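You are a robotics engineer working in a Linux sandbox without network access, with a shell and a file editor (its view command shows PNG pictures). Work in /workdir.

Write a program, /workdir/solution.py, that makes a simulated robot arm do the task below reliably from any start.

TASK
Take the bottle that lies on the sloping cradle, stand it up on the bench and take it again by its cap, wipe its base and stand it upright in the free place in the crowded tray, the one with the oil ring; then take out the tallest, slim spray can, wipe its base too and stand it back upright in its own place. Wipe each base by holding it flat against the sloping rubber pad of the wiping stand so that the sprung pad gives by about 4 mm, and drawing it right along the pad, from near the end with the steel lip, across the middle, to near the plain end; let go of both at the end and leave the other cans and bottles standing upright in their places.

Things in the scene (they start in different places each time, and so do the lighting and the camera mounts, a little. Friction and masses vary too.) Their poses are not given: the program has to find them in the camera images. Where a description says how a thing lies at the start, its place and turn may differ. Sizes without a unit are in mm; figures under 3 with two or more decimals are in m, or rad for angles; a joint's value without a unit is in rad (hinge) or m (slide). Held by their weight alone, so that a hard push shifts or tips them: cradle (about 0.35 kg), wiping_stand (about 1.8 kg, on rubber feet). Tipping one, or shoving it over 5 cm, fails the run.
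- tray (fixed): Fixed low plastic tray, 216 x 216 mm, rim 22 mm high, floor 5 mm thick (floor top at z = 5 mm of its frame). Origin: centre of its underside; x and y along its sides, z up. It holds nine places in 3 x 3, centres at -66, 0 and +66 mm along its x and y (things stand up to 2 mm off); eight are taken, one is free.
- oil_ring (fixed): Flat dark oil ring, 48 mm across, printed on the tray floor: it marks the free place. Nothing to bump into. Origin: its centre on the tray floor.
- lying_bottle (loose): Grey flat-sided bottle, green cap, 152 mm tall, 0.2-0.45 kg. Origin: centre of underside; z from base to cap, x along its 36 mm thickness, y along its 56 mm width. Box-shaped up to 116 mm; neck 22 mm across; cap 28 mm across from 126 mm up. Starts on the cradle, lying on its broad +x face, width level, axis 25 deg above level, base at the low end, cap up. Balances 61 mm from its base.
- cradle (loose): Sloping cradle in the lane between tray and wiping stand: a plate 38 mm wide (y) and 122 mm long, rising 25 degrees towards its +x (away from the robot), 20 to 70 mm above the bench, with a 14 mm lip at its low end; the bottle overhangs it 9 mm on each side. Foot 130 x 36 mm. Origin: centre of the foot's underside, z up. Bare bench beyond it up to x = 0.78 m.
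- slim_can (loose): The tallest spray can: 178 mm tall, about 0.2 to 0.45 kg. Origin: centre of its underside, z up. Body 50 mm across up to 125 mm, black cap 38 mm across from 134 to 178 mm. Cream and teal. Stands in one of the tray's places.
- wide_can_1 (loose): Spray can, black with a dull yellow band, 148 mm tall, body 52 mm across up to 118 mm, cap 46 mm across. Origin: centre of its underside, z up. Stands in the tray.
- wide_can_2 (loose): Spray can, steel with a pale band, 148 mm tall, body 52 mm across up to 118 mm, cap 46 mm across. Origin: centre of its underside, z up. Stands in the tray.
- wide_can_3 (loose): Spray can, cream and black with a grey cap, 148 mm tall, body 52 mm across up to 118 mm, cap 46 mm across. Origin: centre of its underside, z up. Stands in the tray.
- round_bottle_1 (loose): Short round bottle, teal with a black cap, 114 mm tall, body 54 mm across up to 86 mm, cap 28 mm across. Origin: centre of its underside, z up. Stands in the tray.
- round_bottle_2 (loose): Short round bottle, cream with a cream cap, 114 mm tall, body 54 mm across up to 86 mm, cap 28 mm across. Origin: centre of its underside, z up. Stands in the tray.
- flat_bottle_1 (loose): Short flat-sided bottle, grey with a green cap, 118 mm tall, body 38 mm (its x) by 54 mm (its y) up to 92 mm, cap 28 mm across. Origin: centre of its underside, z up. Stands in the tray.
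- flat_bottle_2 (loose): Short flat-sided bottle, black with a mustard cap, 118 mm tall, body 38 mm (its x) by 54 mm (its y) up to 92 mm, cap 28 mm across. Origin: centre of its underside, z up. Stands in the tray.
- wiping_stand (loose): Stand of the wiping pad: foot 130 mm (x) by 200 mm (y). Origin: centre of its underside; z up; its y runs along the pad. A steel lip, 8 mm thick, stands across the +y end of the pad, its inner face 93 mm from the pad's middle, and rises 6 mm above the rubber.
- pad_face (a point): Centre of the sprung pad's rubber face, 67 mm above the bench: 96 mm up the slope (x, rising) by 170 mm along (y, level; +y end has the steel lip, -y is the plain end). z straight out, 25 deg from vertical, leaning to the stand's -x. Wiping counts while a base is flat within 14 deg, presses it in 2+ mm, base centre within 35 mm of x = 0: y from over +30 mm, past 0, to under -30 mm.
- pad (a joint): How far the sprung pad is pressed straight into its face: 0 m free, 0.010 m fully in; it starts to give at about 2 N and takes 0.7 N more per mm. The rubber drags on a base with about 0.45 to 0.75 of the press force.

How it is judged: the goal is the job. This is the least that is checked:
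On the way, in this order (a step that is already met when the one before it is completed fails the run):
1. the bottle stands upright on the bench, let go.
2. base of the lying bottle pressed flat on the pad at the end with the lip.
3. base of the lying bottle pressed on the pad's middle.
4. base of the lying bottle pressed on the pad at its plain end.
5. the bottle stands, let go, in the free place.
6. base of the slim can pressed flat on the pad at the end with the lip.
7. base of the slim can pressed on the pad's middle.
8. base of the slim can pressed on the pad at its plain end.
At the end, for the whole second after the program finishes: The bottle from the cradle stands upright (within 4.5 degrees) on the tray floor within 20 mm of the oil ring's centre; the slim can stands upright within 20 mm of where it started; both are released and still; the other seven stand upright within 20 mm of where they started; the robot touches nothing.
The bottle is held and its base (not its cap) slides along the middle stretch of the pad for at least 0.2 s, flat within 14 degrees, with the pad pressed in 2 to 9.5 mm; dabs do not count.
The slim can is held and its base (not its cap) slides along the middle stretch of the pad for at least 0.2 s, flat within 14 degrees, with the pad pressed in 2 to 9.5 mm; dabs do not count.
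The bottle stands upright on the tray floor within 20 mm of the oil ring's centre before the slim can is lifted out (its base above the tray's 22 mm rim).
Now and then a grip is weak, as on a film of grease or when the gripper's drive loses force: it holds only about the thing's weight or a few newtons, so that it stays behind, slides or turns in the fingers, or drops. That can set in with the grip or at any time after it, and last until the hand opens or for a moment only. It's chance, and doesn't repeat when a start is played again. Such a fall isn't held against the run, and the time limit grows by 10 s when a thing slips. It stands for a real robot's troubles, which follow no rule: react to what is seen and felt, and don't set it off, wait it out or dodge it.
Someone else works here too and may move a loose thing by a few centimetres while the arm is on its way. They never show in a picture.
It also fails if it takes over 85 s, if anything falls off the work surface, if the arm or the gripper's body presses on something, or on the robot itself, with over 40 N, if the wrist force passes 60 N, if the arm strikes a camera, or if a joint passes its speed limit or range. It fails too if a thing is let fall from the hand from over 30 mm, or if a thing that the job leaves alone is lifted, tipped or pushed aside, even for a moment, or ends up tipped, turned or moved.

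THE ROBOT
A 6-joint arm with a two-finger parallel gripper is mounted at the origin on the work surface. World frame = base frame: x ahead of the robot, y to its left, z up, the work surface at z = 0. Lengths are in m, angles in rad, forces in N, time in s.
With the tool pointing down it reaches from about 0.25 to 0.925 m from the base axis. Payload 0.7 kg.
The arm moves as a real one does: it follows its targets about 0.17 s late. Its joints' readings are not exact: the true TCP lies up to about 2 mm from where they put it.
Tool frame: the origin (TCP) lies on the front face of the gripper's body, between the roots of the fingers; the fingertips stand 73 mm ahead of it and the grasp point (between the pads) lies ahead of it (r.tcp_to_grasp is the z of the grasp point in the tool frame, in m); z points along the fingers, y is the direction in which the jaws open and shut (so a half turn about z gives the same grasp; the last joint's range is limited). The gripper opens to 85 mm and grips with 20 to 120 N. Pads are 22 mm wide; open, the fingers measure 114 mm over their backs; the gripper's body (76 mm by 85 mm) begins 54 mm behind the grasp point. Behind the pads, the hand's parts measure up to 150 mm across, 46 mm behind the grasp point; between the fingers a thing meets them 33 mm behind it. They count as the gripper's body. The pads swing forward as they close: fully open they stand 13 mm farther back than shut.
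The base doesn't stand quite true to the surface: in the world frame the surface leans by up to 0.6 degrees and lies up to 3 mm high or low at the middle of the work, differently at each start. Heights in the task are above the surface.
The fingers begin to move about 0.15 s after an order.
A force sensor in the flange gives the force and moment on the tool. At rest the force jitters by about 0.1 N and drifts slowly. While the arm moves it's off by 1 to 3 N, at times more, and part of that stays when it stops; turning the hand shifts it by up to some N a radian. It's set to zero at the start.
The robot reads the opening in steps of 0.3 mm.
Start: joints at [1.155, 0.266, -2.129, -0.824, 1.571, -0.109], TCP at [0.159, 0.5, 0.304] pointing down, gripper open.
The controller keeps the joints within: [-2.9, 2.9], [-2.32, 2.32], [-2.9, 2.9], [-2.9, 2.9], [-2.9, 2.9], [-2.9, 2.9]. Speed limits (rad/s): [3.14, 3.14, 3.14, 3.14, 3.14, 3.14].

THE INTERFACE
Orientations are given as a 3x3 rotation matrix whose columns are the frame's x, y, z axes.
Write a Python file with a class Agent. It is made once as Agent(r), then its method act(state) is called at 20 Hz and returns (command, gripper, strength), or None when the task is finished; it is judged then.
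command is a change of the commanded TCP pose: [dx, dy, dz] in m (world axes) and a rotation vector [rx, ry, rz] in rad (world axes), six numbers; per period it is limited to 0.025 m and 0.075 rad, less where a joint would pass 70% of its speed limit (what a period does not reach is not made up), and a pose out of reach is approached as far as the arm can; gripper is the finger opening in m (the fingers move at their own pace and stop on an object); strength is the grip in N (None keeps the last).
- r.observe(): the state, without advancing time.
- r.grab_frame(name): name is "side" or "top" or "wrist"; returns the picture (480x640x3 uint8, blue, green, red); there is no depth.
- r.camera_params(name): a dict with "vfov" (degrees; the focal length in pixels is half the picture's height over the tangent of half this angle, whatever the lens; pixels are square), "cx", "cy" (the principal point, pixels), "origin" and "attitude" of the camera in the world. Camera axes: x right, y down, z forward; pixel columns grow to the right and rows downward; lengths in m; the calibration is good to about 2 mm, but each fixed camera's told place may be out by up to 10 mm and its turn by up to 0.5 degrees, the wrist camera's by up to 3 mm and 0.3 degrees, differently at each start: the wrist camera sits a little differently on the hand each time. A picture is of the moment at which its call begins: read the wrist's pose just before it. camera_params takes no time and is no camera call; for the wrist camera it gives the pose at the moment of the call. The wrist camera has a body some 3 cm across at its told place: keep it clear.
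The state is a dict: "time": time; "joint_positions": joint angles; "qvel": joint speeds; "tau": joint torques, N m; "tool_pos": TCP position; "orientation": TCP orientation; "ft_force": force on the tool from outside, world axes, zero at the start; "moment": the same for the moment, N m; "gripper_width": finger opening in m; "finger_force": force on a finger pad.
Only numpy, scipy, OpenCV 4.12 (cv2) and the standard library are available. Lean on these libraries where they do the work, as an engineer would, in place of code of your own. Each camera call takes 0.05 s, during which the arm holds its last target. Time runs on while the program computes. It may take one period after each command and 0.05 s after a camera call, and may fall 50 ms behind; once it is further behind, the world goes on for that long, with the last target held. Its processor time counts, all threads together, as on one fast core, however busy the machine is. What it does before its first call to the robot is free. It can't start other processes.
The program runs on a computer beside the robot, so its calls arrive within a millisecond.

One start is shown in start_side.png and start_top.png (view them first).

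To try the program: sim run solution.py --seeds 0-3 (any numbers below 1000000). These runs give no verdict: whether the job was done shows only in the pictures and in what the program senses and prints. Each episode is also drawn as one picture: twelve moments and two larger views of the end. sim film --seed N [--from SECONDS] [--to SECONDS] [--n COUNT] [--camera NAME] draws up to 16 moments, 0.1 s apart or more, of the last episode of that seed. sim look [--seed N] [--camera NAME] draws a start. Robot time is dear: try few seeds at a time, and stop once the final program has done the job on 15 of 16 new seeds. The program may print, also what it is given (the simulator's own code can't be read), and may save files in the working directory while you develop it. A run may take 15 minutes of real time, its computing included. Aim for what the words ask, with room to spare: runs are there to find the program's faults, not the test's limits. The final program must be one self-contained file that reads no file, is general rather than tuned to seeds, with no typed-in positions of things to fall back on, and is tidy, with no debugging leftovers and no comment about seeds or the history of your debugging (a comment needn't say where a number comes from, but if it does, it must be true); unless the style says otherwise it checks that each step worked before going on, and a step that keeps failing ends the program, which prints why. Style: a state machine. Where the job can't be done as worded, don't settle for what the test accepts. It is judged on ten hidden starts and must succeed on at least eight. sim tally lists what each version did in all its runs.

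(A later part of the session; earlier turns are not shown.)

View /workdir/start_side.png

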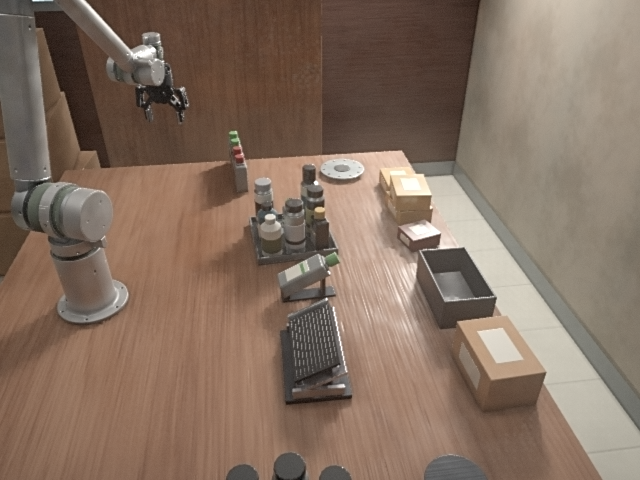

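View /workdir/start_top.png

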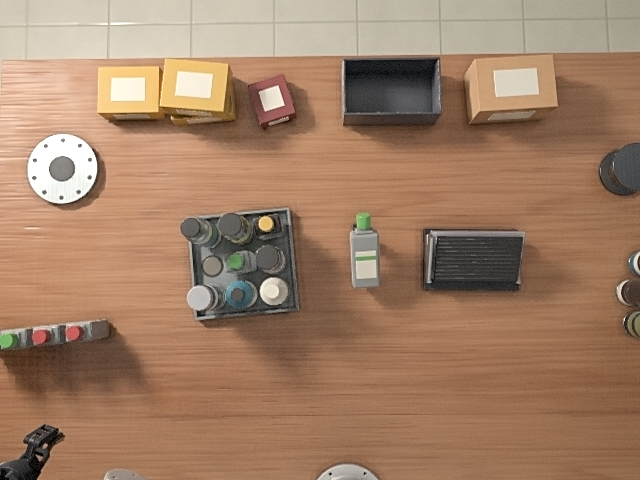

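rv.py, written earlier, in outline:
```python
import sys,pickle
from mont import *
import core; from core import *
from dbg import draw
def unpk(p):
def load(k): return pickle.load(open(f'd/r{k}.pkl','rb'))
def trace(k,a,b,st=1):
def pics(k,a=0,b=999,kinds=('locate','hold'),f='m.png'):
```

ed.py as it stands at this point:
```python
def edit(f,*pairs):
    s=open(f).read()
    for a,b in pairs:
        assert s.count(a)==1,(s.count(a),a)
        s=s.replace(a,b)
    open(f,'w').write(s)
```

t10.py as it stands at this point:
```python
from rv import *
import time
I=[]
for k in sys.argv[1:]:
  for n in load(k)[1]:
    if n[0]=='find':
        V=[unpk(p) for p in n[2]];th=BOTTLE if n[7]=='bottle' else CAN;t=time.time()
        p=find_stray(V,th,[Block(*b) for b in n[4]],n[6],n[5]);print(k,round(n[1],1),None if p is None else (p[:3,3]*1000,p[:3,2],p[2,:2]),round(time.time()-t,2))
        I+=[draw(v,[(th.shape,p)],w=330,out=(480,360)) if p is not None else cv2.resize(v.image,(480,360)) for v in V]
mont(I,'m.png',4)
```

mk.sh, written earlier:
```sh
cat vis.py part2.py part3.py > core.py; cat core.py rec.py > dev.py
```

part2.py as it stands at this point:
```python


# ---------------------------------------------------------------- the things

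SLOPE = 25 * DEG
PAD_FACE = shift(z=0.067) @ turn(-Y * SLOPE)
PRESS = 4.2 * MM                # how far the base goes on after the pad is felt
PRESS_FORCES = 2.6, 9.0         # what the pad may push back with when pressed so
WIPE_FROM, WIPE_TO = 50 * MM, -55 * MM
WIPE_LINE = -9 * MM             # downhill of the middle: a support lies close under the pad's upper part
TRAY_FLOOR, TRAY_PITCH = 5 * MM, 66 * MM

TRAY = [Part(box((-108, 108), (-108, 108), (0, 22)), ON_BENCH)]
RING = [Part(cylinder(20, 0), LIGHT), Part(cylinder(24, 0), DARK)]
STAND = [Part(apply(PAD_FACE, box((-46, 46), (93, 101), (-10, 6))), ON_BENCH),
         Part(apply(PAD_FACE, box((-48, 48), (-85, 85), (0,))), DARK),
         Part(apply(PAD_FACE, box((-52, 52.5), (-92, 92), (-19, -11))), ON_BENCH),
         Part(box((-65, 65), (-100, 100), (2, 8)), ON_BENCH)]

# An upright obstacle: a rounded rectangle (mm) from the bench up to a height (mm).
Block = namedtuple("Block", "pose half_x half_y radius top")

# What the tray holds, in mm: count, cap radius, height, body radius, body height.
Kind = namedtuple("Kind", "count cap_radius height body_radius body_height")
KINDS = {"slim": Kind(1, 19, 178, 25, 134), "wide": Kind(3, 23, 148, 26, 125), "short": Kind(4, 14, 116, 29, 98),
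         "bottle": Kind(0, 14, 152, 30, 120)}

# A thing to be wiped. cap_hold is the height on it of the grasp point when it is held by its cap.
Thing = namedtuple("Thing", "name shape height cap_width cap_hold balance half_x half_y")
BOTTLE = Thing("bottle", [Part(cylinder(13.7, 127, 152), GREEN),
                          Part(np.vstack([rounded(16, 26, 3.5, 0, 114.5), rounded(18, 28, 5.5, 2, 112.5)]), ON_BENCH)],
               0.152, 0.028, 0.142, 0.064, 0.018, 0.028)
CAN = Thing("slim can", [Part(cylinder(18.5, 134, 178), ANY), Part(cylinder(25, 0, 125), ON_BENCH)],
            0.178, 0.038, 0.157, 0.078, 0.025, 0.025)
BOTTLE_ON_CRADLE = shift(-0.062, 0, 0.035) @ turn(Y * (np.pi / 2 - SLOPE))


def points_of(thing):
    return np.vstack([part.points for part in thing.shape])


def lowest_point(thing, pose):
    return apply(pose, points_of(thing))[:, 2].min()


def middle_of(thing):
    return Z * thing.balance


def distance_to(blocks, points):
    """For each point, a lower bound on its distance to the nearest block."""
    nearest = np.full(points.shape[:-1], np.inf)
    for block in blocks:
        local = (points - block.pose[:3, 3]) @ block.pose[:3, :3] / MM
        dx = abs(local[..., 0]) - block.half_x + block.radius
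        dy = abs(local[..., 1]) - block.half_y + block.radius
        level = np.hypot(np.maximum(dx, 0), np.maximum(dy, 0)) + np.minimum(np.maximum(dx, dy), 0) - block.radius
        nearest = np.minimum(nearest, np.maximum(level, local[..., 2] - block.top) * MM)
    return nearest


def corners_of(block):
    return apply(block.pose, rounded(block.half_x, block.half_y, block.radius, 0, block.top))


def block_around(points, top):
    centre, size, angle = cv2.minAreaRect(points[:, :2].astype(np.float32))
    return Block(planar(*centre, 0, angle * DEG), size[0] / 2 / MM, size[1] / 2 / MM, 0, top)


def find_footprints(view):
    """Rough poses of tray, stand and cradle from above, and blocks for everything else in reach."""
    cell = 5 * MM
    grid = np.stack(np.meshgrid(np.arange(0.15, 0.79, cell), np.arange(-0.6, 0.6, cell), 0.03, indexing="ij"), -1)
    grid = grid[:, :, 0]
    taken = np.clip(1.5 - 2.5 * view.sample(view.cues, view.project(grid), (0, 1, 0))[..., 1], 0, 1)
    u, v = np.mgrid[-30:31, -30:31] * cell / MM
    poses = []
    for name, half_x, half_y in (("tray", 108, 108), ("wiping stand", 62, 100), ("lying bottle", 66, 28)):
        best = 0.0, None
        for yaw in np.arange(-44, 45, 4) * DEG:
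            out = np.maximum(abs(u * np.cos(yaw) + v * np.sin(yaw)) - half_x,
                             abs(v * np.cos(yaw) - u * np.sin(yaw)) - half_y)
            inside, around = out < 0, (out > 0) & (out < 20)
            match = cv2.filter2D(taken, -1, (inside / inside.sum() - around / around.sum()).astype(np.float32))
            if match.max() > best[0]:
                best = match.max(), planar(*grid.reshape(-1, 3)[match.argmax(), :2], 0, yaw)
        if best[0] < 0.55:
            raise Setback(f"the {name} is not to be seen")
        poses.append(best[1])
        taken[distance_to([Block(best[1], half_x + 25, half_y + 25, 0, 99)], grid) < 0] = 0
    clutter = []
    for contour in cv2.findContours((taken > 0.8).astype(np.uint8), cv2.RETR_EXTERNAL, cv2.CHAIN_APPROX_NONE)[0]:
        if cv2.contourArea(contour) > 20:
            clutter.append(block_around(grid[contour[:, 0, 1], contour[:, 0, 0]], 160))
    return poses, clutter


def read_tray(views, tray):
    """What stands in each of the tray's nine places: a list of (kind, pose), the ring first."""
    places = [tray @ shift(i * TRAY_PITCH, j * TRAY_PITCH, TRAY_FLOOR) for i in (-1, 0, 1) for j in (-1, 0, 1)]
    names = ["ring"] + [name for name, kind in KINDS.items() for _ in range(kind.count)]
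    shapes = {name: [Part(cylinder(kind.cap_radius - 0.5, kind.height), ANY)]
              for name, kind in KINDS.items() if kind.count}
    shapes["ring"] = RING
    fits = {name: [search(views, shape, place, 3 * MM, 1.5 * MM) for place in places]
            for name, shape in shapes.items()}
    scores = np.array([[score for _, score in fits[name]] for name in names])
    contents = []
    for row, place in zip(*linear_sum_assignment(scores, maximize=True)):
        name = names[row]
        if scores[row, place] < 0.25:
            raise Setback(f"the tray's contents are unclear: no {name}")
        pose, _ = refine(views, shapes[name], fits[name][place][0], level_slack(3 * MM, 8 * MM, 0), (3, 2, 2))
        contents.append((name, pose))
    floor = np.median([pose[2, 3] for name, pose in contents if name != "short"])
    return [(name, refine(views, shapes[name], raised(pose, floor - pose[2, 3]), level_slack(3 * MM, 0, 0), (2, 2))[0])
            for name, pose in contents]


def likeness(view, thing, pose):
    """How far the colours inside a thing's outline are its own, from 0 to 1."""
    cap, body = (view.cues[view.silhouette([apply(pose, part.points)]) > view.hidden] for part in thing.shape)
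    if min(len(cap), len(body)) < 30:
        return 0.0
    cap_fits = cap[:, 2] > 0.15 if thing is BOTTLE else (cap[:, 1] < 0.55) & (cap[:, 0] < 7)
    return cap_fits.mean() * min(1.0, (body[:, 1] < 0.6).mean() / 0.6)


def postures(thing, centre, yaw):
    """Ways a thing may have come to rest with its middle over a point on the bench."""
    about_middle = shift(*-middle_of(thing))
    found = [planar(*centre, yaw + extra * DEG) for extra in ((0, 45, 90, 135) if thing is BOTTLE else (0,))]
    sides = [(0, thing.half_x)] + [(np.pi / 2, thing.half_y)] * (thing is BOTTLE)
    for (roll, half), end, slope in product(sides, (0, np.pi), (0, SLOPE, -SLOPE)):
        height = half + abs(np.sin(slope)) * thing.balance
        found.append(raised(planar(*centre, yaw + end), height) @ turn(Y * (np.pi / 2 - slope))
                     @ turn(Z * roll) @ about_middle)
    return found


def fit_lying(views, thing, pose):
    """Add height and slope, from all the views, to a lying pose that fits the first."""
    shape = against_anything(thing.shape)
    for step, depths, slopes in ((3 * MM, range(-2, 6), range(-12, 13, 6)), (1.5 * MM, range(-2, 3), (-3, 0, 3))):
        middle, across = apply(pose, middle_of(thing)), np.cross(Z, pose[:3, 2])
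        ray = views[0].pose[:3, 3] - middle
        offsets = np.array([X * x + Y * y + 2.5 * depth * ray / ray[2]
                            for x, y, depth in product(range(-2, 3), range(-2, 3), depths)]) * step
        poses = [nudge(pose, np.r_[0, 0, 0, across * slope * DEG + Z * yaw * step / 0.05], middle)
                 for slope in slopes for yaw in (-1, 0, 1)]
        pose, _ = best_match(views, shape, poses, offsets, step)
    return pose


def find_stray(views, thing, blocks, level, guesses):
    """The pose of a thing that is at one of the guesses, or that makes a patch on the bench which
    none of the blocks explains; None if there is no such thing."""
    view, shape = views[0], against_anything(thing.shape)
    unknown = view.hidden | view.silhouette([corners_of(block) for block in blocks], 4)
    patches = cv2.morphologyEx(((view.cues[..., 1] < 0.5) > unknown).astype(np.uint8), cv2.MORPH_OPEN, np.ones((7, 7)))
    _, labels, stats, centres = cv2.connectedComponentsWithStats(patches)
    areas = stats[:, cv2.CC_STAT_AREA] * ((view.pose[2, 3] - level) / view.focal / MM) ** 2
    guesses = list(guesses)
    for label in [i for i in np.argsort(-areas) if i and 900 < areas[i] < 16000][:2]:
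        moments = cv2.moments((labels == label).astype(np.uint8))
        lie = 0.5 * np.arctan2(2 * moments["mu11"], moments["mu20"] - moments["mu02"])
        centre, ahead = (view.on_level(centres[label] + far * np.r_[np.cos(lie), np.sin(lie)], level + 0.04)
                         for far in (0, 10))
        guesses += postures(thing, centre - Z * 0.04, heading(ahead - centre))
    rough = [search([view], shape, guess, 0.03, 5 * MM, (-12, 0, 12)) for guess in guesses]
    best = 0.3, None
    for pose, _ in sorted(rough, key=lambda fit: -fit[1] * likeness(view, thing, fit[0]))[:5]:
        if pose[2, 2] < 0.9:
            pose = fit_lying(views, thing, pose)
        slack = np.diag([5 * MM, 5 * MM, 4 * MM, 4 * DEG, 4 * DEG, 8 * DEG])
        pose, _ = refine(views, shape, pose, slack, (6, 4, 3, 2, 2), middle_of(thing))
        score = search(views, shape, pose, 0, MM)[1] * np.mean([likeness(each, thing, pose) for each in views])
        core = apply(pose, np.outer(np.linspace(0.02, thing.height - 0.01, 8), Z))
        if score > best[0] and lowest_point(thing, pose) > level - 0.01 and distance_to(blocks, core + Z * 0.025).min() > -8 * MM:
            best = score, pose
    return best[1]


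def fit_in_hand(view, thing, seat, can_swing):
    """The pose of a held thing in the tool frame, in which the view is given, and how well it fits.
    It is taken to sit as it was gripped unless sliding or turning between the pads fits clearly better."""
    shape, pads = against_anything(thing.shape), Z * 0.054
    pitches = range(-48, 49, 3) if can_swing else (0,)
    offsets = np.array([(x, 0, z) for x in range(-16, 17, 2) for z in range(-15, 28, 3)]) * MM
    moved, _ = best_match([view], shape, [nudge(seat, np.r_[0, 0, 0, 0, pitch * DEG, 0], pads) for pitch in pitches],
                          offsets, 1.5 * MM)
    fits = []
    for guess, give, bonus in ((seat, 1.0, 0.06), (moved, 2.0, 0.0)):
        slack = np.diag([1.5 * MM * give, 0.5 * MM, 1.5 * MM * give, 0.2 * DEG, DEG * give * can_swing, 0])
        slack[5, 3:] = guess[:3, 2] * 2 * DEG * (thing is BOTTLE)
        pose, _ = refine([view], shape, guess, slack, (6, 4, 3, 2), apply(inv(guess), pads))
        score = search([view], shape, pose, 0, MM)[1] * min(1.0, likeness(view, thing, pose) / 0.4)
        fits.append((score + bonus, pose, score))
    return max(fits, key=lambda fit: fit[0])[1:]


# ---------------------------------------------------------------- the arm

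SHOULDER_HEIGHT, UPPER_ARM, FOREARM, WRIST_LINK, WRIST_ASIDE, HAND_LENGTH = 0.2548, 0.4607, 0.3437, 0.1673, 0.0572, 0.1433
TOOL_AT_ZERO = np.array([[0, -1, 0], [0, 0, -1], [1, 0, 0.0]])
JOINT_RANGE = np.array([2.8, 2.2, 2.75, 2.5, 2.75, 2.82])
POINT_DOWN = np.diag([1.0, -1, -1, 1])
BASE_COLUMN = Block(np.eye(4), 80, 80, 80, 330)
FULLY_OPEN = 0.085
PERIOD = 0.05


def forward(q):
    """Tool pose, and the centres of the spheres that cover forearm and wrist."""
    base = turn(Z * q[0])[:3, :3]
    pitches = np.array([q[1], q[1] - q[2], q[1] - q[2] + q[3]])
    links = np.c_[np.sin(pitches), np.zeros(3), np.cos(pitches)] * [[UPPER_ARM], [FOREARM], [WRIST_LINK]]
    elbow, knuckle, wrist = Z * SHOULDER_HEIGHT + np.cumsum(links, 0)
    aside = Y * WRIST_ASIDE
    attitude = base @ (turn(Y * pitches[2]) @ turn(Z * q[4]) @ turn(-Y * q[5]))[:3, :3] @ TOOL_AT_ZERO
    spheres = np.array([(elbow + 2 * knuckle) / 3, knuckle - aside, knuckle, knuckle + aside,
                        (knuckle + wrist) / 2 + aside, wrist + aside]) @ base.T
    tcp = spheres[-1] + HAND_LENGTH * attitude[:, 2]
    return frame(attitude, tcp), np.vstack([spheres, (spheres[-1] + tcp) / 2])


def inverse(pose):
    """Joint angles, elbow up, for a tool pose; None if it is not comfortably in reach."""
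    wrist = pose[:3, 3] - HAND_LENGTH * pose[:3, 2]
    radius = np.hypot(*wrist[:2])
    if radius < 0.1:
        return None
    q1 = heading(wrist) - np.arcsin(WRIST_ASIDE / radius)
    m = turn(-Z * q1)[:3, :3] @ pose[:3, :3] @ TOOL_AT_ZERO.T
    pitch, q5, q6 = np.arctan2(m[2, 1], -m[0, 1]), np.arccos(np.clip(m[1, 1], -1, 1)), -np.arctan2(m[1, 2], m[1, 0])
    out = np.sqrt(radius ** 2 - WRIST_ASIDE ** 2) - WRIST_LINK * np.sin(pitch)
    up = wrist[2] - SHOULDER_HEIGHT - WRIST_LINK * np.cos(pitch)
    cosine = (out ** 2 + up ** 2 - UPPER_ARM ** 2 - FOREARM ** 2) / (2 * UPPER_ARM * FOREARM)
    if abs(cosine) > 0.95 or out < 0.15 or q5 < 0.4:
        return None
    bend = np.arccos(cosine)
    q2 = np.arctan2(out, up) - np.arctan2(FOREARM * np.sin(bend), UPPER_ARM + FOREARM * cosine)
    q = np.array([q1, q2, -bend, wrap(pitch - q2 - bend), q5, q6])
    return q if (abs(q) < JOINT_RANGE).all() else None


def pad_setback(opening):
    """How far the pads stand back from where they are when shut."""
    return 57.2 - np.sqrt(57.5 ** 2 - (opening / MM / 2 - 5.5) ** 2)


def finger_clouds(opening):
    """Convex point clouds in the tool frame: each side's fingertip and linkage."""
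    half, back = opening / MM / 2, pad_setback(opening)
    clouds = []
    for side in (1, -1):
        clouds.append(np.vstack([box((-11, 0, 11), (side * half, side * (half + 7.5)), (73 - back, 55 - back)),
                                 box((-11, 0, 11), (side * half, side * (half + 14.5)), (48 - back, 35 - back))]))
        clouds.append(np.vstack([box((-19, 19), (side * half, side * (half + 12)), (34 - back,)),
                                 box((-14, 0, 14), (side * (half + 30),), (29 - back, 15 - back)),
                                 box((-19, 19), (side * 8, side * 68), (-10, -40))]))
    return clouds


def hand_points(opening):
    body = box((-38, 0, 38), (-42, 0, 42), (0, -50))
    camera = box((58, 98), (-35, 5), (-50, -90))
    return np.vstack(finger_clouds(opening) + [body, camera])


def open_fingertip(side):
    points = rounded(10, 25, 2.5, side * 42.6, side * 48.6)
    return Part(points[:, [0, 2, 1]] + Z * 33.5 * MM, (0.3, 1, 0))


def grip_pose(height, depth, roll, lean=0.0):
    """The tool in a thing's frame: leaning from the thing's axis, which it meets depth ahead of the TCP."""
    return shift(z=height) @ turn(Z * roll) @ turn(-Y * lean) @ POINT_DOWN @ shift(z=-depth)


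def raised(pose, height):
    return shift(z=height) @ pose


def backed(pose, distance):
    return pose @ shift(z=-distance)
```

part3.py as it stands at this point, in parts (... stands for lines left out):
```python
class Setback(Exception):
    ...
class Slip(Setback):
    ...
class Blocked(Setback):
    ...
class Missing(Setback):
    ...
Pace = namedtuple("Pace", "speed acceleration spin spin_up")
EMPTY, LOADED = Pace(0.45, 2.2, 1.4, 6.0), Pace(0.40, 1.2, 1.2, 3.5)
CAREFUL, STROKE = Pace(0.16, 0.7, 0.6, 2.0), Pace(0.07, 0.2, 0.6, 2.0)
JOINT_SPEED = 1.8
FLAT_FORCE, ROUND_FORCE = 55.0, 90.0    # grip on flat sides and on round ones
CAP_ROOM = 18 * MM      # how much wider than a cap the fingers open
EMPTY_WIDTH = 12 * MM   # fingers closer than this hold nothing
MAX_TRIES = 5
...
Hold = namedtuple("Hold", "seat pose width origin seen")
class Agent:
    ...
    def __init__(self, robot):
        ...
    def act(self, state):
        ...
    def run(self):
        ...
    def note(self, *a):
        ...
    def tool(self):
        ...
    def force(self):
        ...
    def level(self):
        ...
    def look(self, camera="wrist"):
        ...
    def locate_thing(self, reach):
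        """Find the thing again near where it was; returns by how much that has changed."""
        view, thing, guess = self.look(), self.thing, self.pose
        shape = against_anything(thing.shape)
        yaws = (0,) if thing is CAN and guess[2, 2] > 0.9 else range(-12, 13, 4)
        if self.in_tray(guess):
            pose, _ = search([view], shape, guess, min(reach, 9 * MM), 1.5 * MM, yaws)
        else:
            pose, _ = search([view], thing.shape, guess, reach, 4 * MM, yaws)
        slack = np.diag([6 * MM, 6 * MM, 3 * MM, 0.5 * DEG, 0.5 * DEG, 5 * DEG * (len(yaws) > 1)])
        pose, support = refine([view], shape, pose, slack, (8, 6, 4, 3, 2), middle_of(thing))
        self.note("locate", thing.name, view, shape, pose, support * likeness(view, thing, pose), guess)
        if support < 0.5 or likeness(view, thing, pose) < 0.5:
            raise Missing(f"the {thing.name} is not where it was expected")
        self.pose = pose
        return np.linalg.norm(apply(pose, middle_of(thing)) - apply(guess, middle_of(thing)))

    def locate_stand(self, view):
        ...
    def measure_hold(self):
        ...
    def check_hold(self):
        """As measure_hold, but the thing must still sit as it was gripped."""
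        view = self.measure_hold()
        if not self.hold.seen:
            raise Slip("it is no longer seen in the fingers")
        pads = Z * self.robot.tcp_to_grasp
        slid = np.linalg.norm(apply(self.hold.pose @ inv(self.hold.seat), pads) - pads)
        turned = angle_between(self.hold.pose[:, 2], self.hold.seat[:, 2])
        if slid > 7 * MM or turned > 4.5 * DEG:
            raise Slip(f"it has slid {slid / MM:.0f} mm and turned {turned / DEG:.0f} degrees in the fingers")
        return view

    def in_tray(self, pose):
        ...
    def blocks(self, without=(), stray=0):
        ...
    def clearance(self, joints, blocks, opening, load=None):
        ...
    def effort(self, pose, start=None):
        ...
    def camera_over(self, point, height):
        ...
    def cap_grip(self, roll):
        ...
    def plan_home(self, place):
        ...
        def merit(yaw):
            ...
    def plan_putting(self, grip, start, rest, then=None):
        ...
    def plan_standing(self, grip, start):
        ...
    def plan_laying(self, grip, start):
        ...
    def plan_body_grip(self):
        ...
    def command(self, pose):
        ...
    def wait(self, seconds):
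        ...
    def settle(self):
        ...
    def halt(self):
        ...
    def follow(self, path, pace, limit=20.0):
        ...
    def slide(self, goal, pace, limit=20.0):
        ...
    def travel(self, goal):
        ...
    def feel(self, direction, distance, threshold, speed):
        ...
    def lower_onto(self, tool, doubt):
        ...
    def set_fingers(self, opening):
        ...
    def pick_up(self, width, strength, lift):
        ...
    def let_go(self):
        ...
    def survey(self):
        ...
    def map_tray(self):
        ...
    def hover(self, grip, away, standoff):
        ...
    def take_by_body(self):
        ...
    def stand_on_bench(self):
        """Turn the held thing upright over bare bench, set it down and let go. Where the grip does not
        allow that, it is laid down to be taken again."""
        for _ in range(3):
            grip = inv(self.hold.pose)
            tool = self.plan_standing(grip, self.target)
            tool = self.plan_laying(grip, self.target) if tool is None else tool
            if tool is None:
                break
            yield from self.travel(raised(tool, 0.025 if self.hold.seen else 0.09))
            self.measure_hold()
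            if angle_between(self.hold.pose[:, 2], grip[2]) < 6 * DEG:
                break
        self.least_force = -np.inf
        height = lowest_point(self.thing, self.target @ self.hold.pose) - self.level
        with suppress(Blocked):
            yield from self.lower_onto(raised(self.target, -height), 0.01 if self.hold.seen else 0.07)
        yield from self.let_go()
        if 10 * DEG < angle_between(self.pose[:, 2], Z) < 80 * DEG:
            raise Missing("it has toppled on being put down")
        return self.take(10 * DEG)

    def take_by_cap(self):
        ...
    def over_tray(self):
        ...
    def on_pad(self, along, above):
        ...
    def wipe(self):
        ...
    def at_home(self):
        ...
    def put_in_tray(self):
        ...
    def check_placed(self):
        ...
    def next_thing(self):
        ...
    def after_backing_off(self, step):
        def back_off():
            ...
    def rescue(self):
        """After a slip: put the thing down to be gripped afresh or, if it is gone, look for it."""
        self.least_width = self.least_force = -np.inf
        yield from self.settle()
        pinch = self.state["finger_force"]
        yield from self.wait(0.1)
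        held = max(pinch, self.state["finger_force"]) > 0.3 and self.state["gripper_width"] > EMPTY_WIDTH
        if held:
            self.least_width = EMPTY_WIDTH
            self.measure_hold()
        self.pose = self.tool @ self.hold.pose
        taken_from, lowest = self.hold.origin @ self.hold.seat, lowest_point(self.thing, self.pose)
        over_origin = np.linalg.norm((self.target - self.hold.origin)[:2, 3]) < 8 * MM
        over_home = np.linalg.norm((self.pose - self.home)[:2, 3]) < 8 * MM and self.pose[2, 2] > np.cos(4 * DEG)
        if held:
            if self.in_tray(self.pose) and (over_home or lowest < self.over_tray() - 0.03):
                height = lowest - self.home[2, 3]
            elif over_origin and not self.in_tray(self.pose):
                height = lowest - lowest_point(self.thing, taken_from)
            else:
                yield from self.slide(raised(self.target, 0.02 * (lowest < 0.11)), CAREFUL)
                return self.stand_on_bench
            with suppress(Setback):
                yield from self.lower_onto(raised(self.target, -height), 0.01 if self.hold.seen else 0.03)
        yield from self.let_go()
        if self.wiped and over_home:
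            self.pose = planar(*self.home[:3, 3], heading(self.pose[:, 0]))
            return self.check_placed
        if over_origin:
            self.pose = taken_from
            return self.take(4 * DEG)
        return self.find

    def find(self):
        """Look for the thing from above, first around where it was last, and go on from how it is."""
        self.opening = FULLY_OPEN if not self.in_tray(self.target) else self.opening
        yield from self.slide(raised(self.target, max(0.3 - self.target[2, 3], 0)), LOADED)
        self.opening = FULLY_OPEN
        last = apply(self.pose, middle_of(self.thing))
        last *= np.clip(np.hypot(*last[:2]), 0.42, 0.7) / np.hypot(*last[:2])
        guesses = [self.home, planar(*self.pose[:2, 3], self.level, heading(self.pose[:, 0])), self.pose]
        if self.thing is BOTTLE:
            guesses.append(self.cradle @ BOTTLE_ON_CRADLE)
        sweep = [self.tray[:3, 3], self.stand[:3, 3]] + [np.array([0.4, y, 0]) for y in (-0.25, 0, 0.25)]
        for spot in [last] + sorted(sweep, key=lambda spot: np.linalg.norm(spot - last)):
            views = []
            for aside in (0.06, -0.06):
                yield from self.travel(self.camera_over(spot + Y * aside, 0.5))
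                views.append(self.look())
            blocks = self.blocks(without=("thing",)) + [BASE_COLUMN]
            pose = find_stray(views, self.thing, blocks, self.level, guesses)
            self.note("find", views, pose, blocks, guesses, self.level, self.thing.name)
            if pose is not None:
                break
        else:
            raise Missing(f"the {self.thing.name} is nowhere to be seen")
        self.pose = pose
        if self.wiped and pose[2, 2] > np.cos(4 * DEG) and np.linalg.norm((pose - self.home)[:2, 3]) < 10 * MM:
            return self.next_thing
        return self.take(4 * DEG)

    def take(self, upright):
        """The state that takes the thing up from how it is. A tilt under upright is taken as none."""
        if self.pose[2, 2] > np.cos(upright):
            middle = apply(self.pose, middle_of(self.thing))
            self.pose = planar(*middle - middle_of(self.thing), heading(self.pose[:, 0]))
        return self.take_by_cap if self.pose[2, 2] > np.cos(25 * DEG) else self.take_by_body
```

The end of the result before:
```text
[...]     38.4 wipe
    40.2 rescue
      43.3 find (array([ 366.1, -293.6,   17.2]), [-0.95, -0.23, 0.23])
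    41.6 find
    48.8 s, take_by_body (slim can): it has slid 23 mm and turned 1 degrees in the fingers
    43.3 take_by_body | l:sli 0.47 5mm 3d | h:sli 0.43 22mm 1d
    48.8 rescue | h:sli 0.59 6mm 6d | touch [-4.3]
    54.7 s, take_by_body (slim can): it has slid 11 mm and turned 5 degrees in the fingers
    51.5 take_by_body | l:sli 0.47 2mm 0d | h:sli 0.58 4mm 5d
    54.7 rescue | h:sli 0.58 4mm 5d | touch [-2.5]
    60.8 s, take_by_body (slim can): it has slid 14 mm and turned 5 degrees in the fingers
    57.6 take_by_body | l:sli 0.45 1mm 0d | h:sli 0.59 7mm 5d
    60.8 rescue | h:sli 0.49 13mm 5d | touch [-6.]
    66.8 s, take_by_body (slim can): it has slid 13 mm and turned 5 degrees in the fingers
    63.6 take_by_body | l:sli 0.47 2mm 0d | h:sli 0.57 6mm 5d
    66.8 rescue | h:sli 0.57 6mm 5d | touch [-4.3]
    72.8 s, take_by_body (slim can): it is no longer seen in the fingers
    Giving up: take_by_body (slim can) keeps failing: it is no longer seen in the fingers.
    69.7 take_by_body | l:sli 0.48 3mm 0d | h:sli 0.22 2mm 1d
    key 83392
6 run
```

```bash
cd /workdir; cat >> rv.py <<'E'
def show(items,f='m.png'):
  I=[]
  for k,a,b in items:
    for n in load(k)[1]:
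      if a<=n[1]<=b:
        if n[0]=='find':
            I.append(draw(unpk(n[2][0]),[((BOTTLE if n[7]=='bottle' else CAN).shape,n[3])] if n[3] is not None else [],c=(320,240),w=640,out=(480,360)))
        elif n[0] in('hold','locate'): I.append(draw(unpk(n[3]),[([Part(*p) for p in n[4]],n[5])],c=(320,240),w=640,out=(480,360)))
        else: continue
        cv2.putText(I[-1],f'{k} {n[1]:.1f} {n[0]}',(5,20),0,.6,(0,255,255),2)
  mont(I,f,4)
E
python3 -c "
from rv import *
show([(70155,28,32.4),(80613,47,52.6),(83392,43,48.9),(19601,37.9,40),(24941,16,18.5),(70155,17,19.7)])
print(load(70155)[0][-1]['joint_positions'],load(80613)[0][-1]['joint_positions'],load(83392)[0][-1]['joint_positions'])
trace(83392,46,49,6);trace(83392,7.6,8.4,2)"
```

View /workdir/m.png

```text
[ 0.3   0.87 -2.72 -2.    1.53  0.3 ] [-0.31  0.93 -2.71 -2.17  1.58 -0.11] [-1.05  0.8  -2.59 -1.86  1.78  1.81]
46.08 take_by_body [ 285.19 -319.02  188.05] [-4.13  4.33 -3.44] F [0.62 0.87 0.7 ] M [-0.02  0.19 -0.01] w 80.1 ff 0.0
46.38 take_by_body [ 281.89 -315.67  185.55] [-0.84  0.91 -2.36] F [0.86 0.5  0.81] M [-0.03  0.16 -0.02] w 80.1 ff 0.0
46.73 take_by_body [ 281.66 -316.16  173.3 ] [ -1.18  -0.96 -32.67] F [0.26 0.92 2.2 ] M [-0.02  0.14 -0.  ] w 80.1 ff 0.0
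47.02 take_by_body [ 280.58 -317.05  139.1 ] [ -0.11  -0.15 -18.91] F [ 0.89 -0.09  0.39] M [-0.05  0.16 -0.02] w 80.1 ff 0.0
47.33 take_by_body [ 280.63 -317.1   110.28] [ -0.16  -0.1  -16.07] F [1.18 0.52 0.52] M [-0.05  0.19 -0.03] w 80.1 ff 0.0
47.62 take_by_body [ 279.73 -315.5    95.04] [ 0.74 -1.7  -0.83] F [1.1  0.44 0.57] M [-0.05  0.15 -0.01] w 80.1 ff 0.0
47.92 take_by_body [ 280.41 -316.7    95.05] [ 0.06 -0.5  -0.84] F [0.77 0.8  0.11] M [-0.06  0.16 -0.02] w 67.5 ff 0.0
48.23 take_by_body [ 280.99 -317.49   95.79] [-0.52  0.29  1.37] F [0.58 0.38 4.91] M [-0.    0.06 -0.01] w 46.8 ff 91.6
48.52 take_by_body [ 280.77 -317.14  102.17] [-0.3  -0.06 10.04] F [ 0.34  0.42 -2.51] M [-0.09  0.26 -0.01] w 46.8 ff 92.0
48.88 rescue [ 280.89 -317.6   112.53] [-0.43  0.4  -0.32] F [ 1.14  0.62 -1.81] M [-0.08  0.25 -0.02] w 46.8 ff 92.0
7.60 stand_on_bench [513.81 -82.64 238.89] [ -6.73 -22.38  -7.08] F [-0.5   1.85 -2.54] M [0.05 0.04 0.  ] w 55.2 ff 58.4
7.70 stand_on_bench [513.06 -90.09 239.13] [-13.59 -37.32 -13.49] F [ 0.19  1.43 -2.42] M [ 0.02  0.01 -0.  ] w 55.2 ff 58.4
7.80 rescue [ 509.92 -104.57  237.31] [-10.45 -22.83 -11.67] F [-0.02  2.68 -0.96] M [-0.04  0.02 -0.01] w 55.8 ff 17.3
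7.90 rescue [ 504.05 -120.83  232.21] [-4.58 -6.58 -6.57] F [-1.16 -0.22 -2.15] M [-0.32  0.11 -0.  ] w 54.9 ff 65.1
8.00 rescue [ 501.63 -126.98  230.01] [-2.16 -0.43 -4.38] F [-0.07  1.02 -1.55] M [-0.26  0.08 -0.01] w 54.9 ff 65.2
8.10 rescue [ 500.72 -127.55  228.62] [-1.25  0.14 -2.98] F [ 0.03  1.18 -1.3 ] M [-0.21  0.06 -0.  ] w 54.9 ff 65.2
8.20 rescue [ 500.31 -127.13  227.64] [-0.84 -0.28 -2.  ] F [-0.5   1.04 -1.59] M [-0.21  0.09 -0.01] w 54.9 ff 65.2
```

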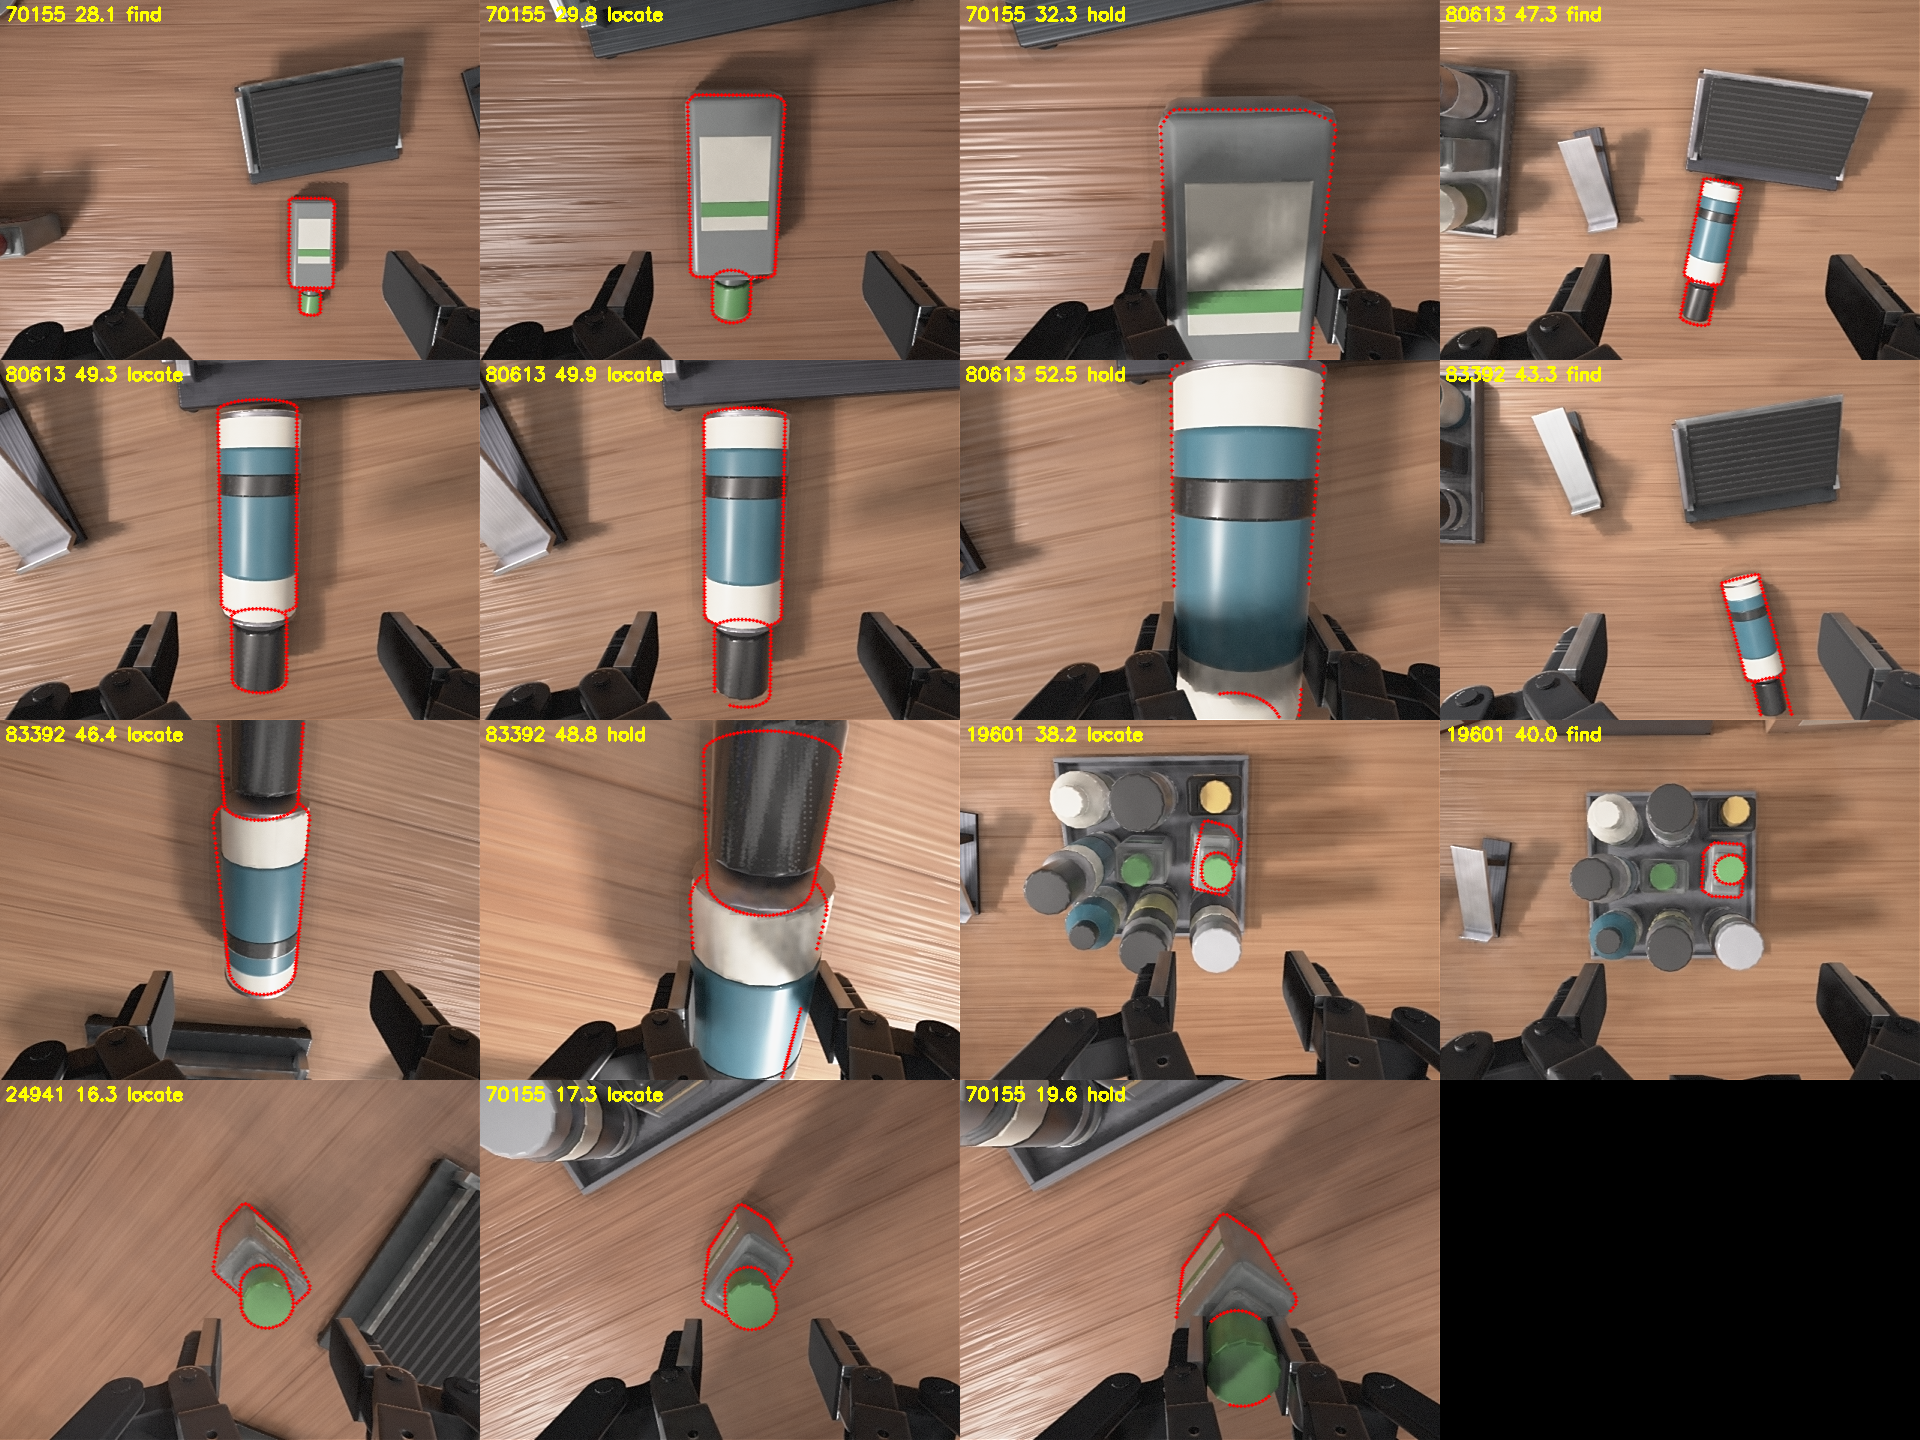

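```bash
cd /workdir; python3 - <<'E'
from ed import edit
def between(f,a,b,new):
    s=open(f).read();i=s.index(a);j=s.index(b,i);open(f,'w').write(s[:i]+new+s[j:])
between('part2.py','def likeness','def postures','''def likeness(view, thing, pose, unseen=0.0):
    """How far the colours inside a thing's outline are its own, from 0 to 1. A cap that is all but out of
    sight counts as the value given for unseen."""
    cap, body = (view.cues[view.silhouette([apply(pose, part.points)]) > view.hidden] for part in thing.shape)
    if len(body) < 30:
        return 0.0
    cap_fits = cap[:, 2] > 0.15 if thing is BOTTLE else (cap[:, 1] < 0.55) & (cap[:, 0] < 7)
    share = unseen if len(cap) < 0.03 * len(body) else cap_fits.mean()
    return share * min(1.0, (body[:, 1] < 0.6).mean() / 0.5)


def at_rest(thing, pose, level):
    """The nearest pose in which a thing stands, or lies flat, on a level surface."""
    middle = apply(pose, middle_of(thing))
    if pose[2, 2] > 0.7:
        return planar(*middle[:2], level, heading(pose[:, 0]))
    roll = heading(-pose[2, :2])
    if thing is BOTTLE:
        roll = round(roll / (np.pi / 2)) * np.pi / 2
    flat = planar(*middle, heading(pose[:, 2])) @ turn(Y * np.pi / 2) @ turn(-Z * roll) @ shift(*-middle_of(thing))
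    return raised(flat, level - lowest_point(thing, flat))


''')
between('part2.py','    best = 0.3, None','def fit_in_hand','''    footprints = [block._replace(top=999) for block in blocks]
    axis = np.outer(np.linspace(0.01, thing.height - 0.01, 8), Z)
    best = 0.3, None
    for pose, _ in sorted(rough, key=lambda fit: -fit[1] * likeness(view, thing, fit[0]))[:5]:
        if distance_to(footprints, apply(pose, axis)).min() > 0:
            pose, _ = search(views, shape, at_rest(thing, pose, level), 0.012, 2 * MM, (-6, -3, 0, 3, 6))
            slack, bonus = level_slack(5 * MM, 1.5 * MM, 8 * DEG), 0.05
        else:
            pose = fit_lying(views, thing, pose) if pose[2, 2] < 0.9 else pose
            slack, bonus = np.diag([5 * MM, 5 * MM, 4 * MM, 4 * DEG, 4 * DEG, 8 * DEG]), 0.0
        pose, _ = refine(views, shape, pose, slack, (6, 4, 3, 2, 2), middle_of(thing))
        score = search(views, shape, pose, 0, MM)[1] * max(likeness(each, thing, pose) for each in views) + bonus
        sunk = lowest_point(thing, pose) < level - 0.01 or distance_to(blocks, apply(pose, axis) + Z * 0.025).min() < -0.008
        if score > best[0] and not sunk:
            best = score, pose
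    return best[1]


''')
edit('part2.py',("likeness(view, thing, pose) / 0.4)","likeness(view, thing, pose, unseen=1.0) / 0.4)"),("out < 0.15","out < 0.05"),
("((seat, 1.0, 0.06), (moved, 2.0, 0.0))","((seat, 1.0, 0.07), (moved, 2.0, 0.0))"))
edit('part3.py',
("""        if slid > 7 * MM or turned > 4.5 * DEG:""","""        leeway = 1 if self.hold.seat[2, 2] < -0.95 else 3     # a grip on the cap must be true, one on the body less so
        if slid > leeway * 7 * MM or turned > leeway * 4.5 * DEG:"""),
("""        slack = np.diag([6 * MM, 6 * MM, 3 * MM, 0.5 * DEG, 0.5 * DEG, 5 * DEG * (len(yaws) > 1)])
""","""        slack = level_slack(6 * MM, (1 if guess[2, 2] > 0.9 else 2.5) * MM, 5 * DEG * (len(yaws) > 1))
"""),
("if support < 0.5 or likeness(view, thing, pose) < 0.5:","if support < 0.42 or likeness(view, thing, pose, unseen=1.0) < 0.45:"),
("""        last *= np.clip(np.hypot(*last[:2]), 0.42, 0.7) / np.hypot(*last[:2])
""","""        if not self.in_tray(self.pose):
            last *= np.clip(np.hypot(*last[:2]) - 0.1, 0.36, 0.6) / np.hypot(*last[:2])
"""),
("np.array([0.4, y, 0])","np.array([0.33, y, 0])"),
("""            middle = apply(self.pose, middle_of(self.thing))
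            self.pose = planar(*middle - middle_of(self.thing), heading(self.pose[:, 0]))
""","""            self.pose = at_rest(self.thing, self.pose, self.pose[2, 3])
"""),
("""        if 10 * DEG < angle_between(self.pose[:, 2], Z) < 80 * DEG:
            raise Missing("it has toppled on being put down")
        return self.take(10 * DEG)""","""        if 10 * DEG < angle_between(self.pose[:, 2], Z) < 75 * DEG:
            raise Missing("it has toppled on being put down")
        self.pose = at_rest(self.thing, self.pose, lowest_point(self.thing, self.pose))
        return self.take()"""),
("def take(self, upright):","def take(self):"),("np.cos(upright)","np.cos(4 * DEG)"),(" A tilt under upright is taken as none.",""),
("            return self.take(4 * DEG)\n        return self.find","            return self.take()\n        return self.find"),("return self.take(4 * DEG)","return self.take()"),
)
E
sh mk.sh; python3 t10.py 40917 18229 70155 80613 83392 19601 50864 5831 | cut -c1-110; cat > t15.py <<'E'
from rv import *
import glob
R={}
for f in sorted(glob.glob('d/r*.pkl')):
    k=f[3:-4];L,N=load(k);tr=[m for m in N if m[0]=='tray'][0][5]
    for n in N:
        if n[0]=='locate' and n[2] in('bottle','slim can') and k not in('11884','76121','5831'):
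            a=Agent(None);a.tray=tr;a.thing=BOTTLE if n[2]=='bottle' else CAN;v=unpk(n[3]);a.look=lambda:v
            st=[l['step'] for l in L if l['time']<=n[1]][-1]
            out=[];a.note=lambda *x:out.append(x);P=[]
            for off in ((0,0),(.03,-.025)):
                if off[0] and a.in_tray(n[7]): continue
                a.pose=shift(*off)@n[7]
                try: a.locate_thing(.056)
                except Missing: print('missing',k,round(n[1],1),st,off)
                P.append(out[-1][4])
            p=P[0];lk=likeness(v,a.thing,p,1);sup=refine([v],out[0][3],p,level_slack(1e-5,0,0),(2,))[1]
            e=np.linalg.norm(apply(P[-1],[0,0,.1])-apply(p,[0,0,.1]))/MM
            if e>4: print('differs',k,round(n[1],1),st,e)
            R.setdefault((n[2],st,bool(p[2,2]>.9)),[]).append((sup,lk))
for k,a in R.items(): print(k,len(a),np.min(a,0),np.median(a,0))
E
python3 t15.py
```

```text
40917 13.3 (array([419.47, -33.55,  32.8 ]), array([ 0.9 , -0.03,  0.44]), array([-0.9 , -0.01])) 0.4
40917 17.1 (array([419.57, -33.73,  34.91]), array([ 0.9 , -0.03,  0.43]), array([-0.9 , -0.02])) 0.38
40917 35.4 (array([ 327.64, -250.21,   -0.63]), array([0., 0., 1.]), array([0., 0.])) 0.37
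40917 42.5 (array([ 325.91, -247.88,   -0.75]), array([0., 0., 1.]), array([0., 0.])) 0.34
18229 46.2 (array([ 496.23, -243.11,   28.89]), array([-1.  , -0.06,  0.  ]), array([-1.,  0.])) 0.38
18229 61.6 (array([ 305.  , -293.95,   29.71]), array([-0.73, -0.68,  0.  ]), array([-1.,  0.])) 0.33
70155 28.1 (array([401.51, 154.86,  16.76]), array([-1.,  0.,  0.]), array([-1.,  0.])) 0.5
80613 47.3 (array([483.91, -81.63,  27.95]), array([-0.98,  0.2 ,  0.  ]), array([-1.,  0.])) 0.21
83392 43.3 (array([ 365.9 , -293.36,   25.49]), array([-0.97, -0.25,  0.  ]), array([-1.,  0.])) 0.18
19601 40.0 (array([ 612.2 , -208.93,    2.12]), array([-0.,  0.,  1.]), array([0., 0.])) 0.11
50864 13.4 (array([414.63, 118.36,  14.6 ]), array([ 0.99, -0.17,  0.  ]), array([-1.,  0.])) 0.25
5831 52.5 None 0.06
5831 56.5 None 0.04
5831 61.1 None 0.05
5831 65.0 None 0.05
5831 69.0 None 0.04
differs 70155 29.8 take_by_body 5.2818837589107925
differs 80613 49.3 take_by_body 5.027534340704178
missing 80613 49.9 take_by_body (0.03, -0.025)
differs 80613 49.9 take_by_body 26.50345060784311
differs 80613 55.9 take_by_body 4.3528466674528925
differs 80613 61.8 take_by_body 4.3735121363307945
differs 80613 68.0 take_by_body 4.2635277556461135
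missing 80613 73.9 take_by_body (0.03, -0.025)
differs 80613 73.9 take_by_body 26.44303764068857
missing 83392 46.4 take_by_body (0.03, -0.025)
differs 83392 46.4 take_by_body 27.93397295946128
('bottle', 'take_by_body', False) 37 [0.62 0.6 ] [0.79 0.91]
('bottle', 'take_by_cap', True) 26 [0.5  0.76] [0.66 0.85]
('bottle', 'next_thing', True) 18 [0.56 0.75] [0.68 0.91]
('slim can', 'take_by_cap', True) 21 [0.71 0.79] [0.81 0.91]
('slim can', 'next_thing', True) 16 [0.69 0.85] [0.81 0.94]
('slim can', 'take_by_body', False) 13 [0.65 0.65] [0.7  0.69]
('bottle', 'find', True) 1 [0.5  0.89] [0.5  0.89]
('bottle', 'find', False) 1 [0.5  0.59] [0.5  0.59]
```

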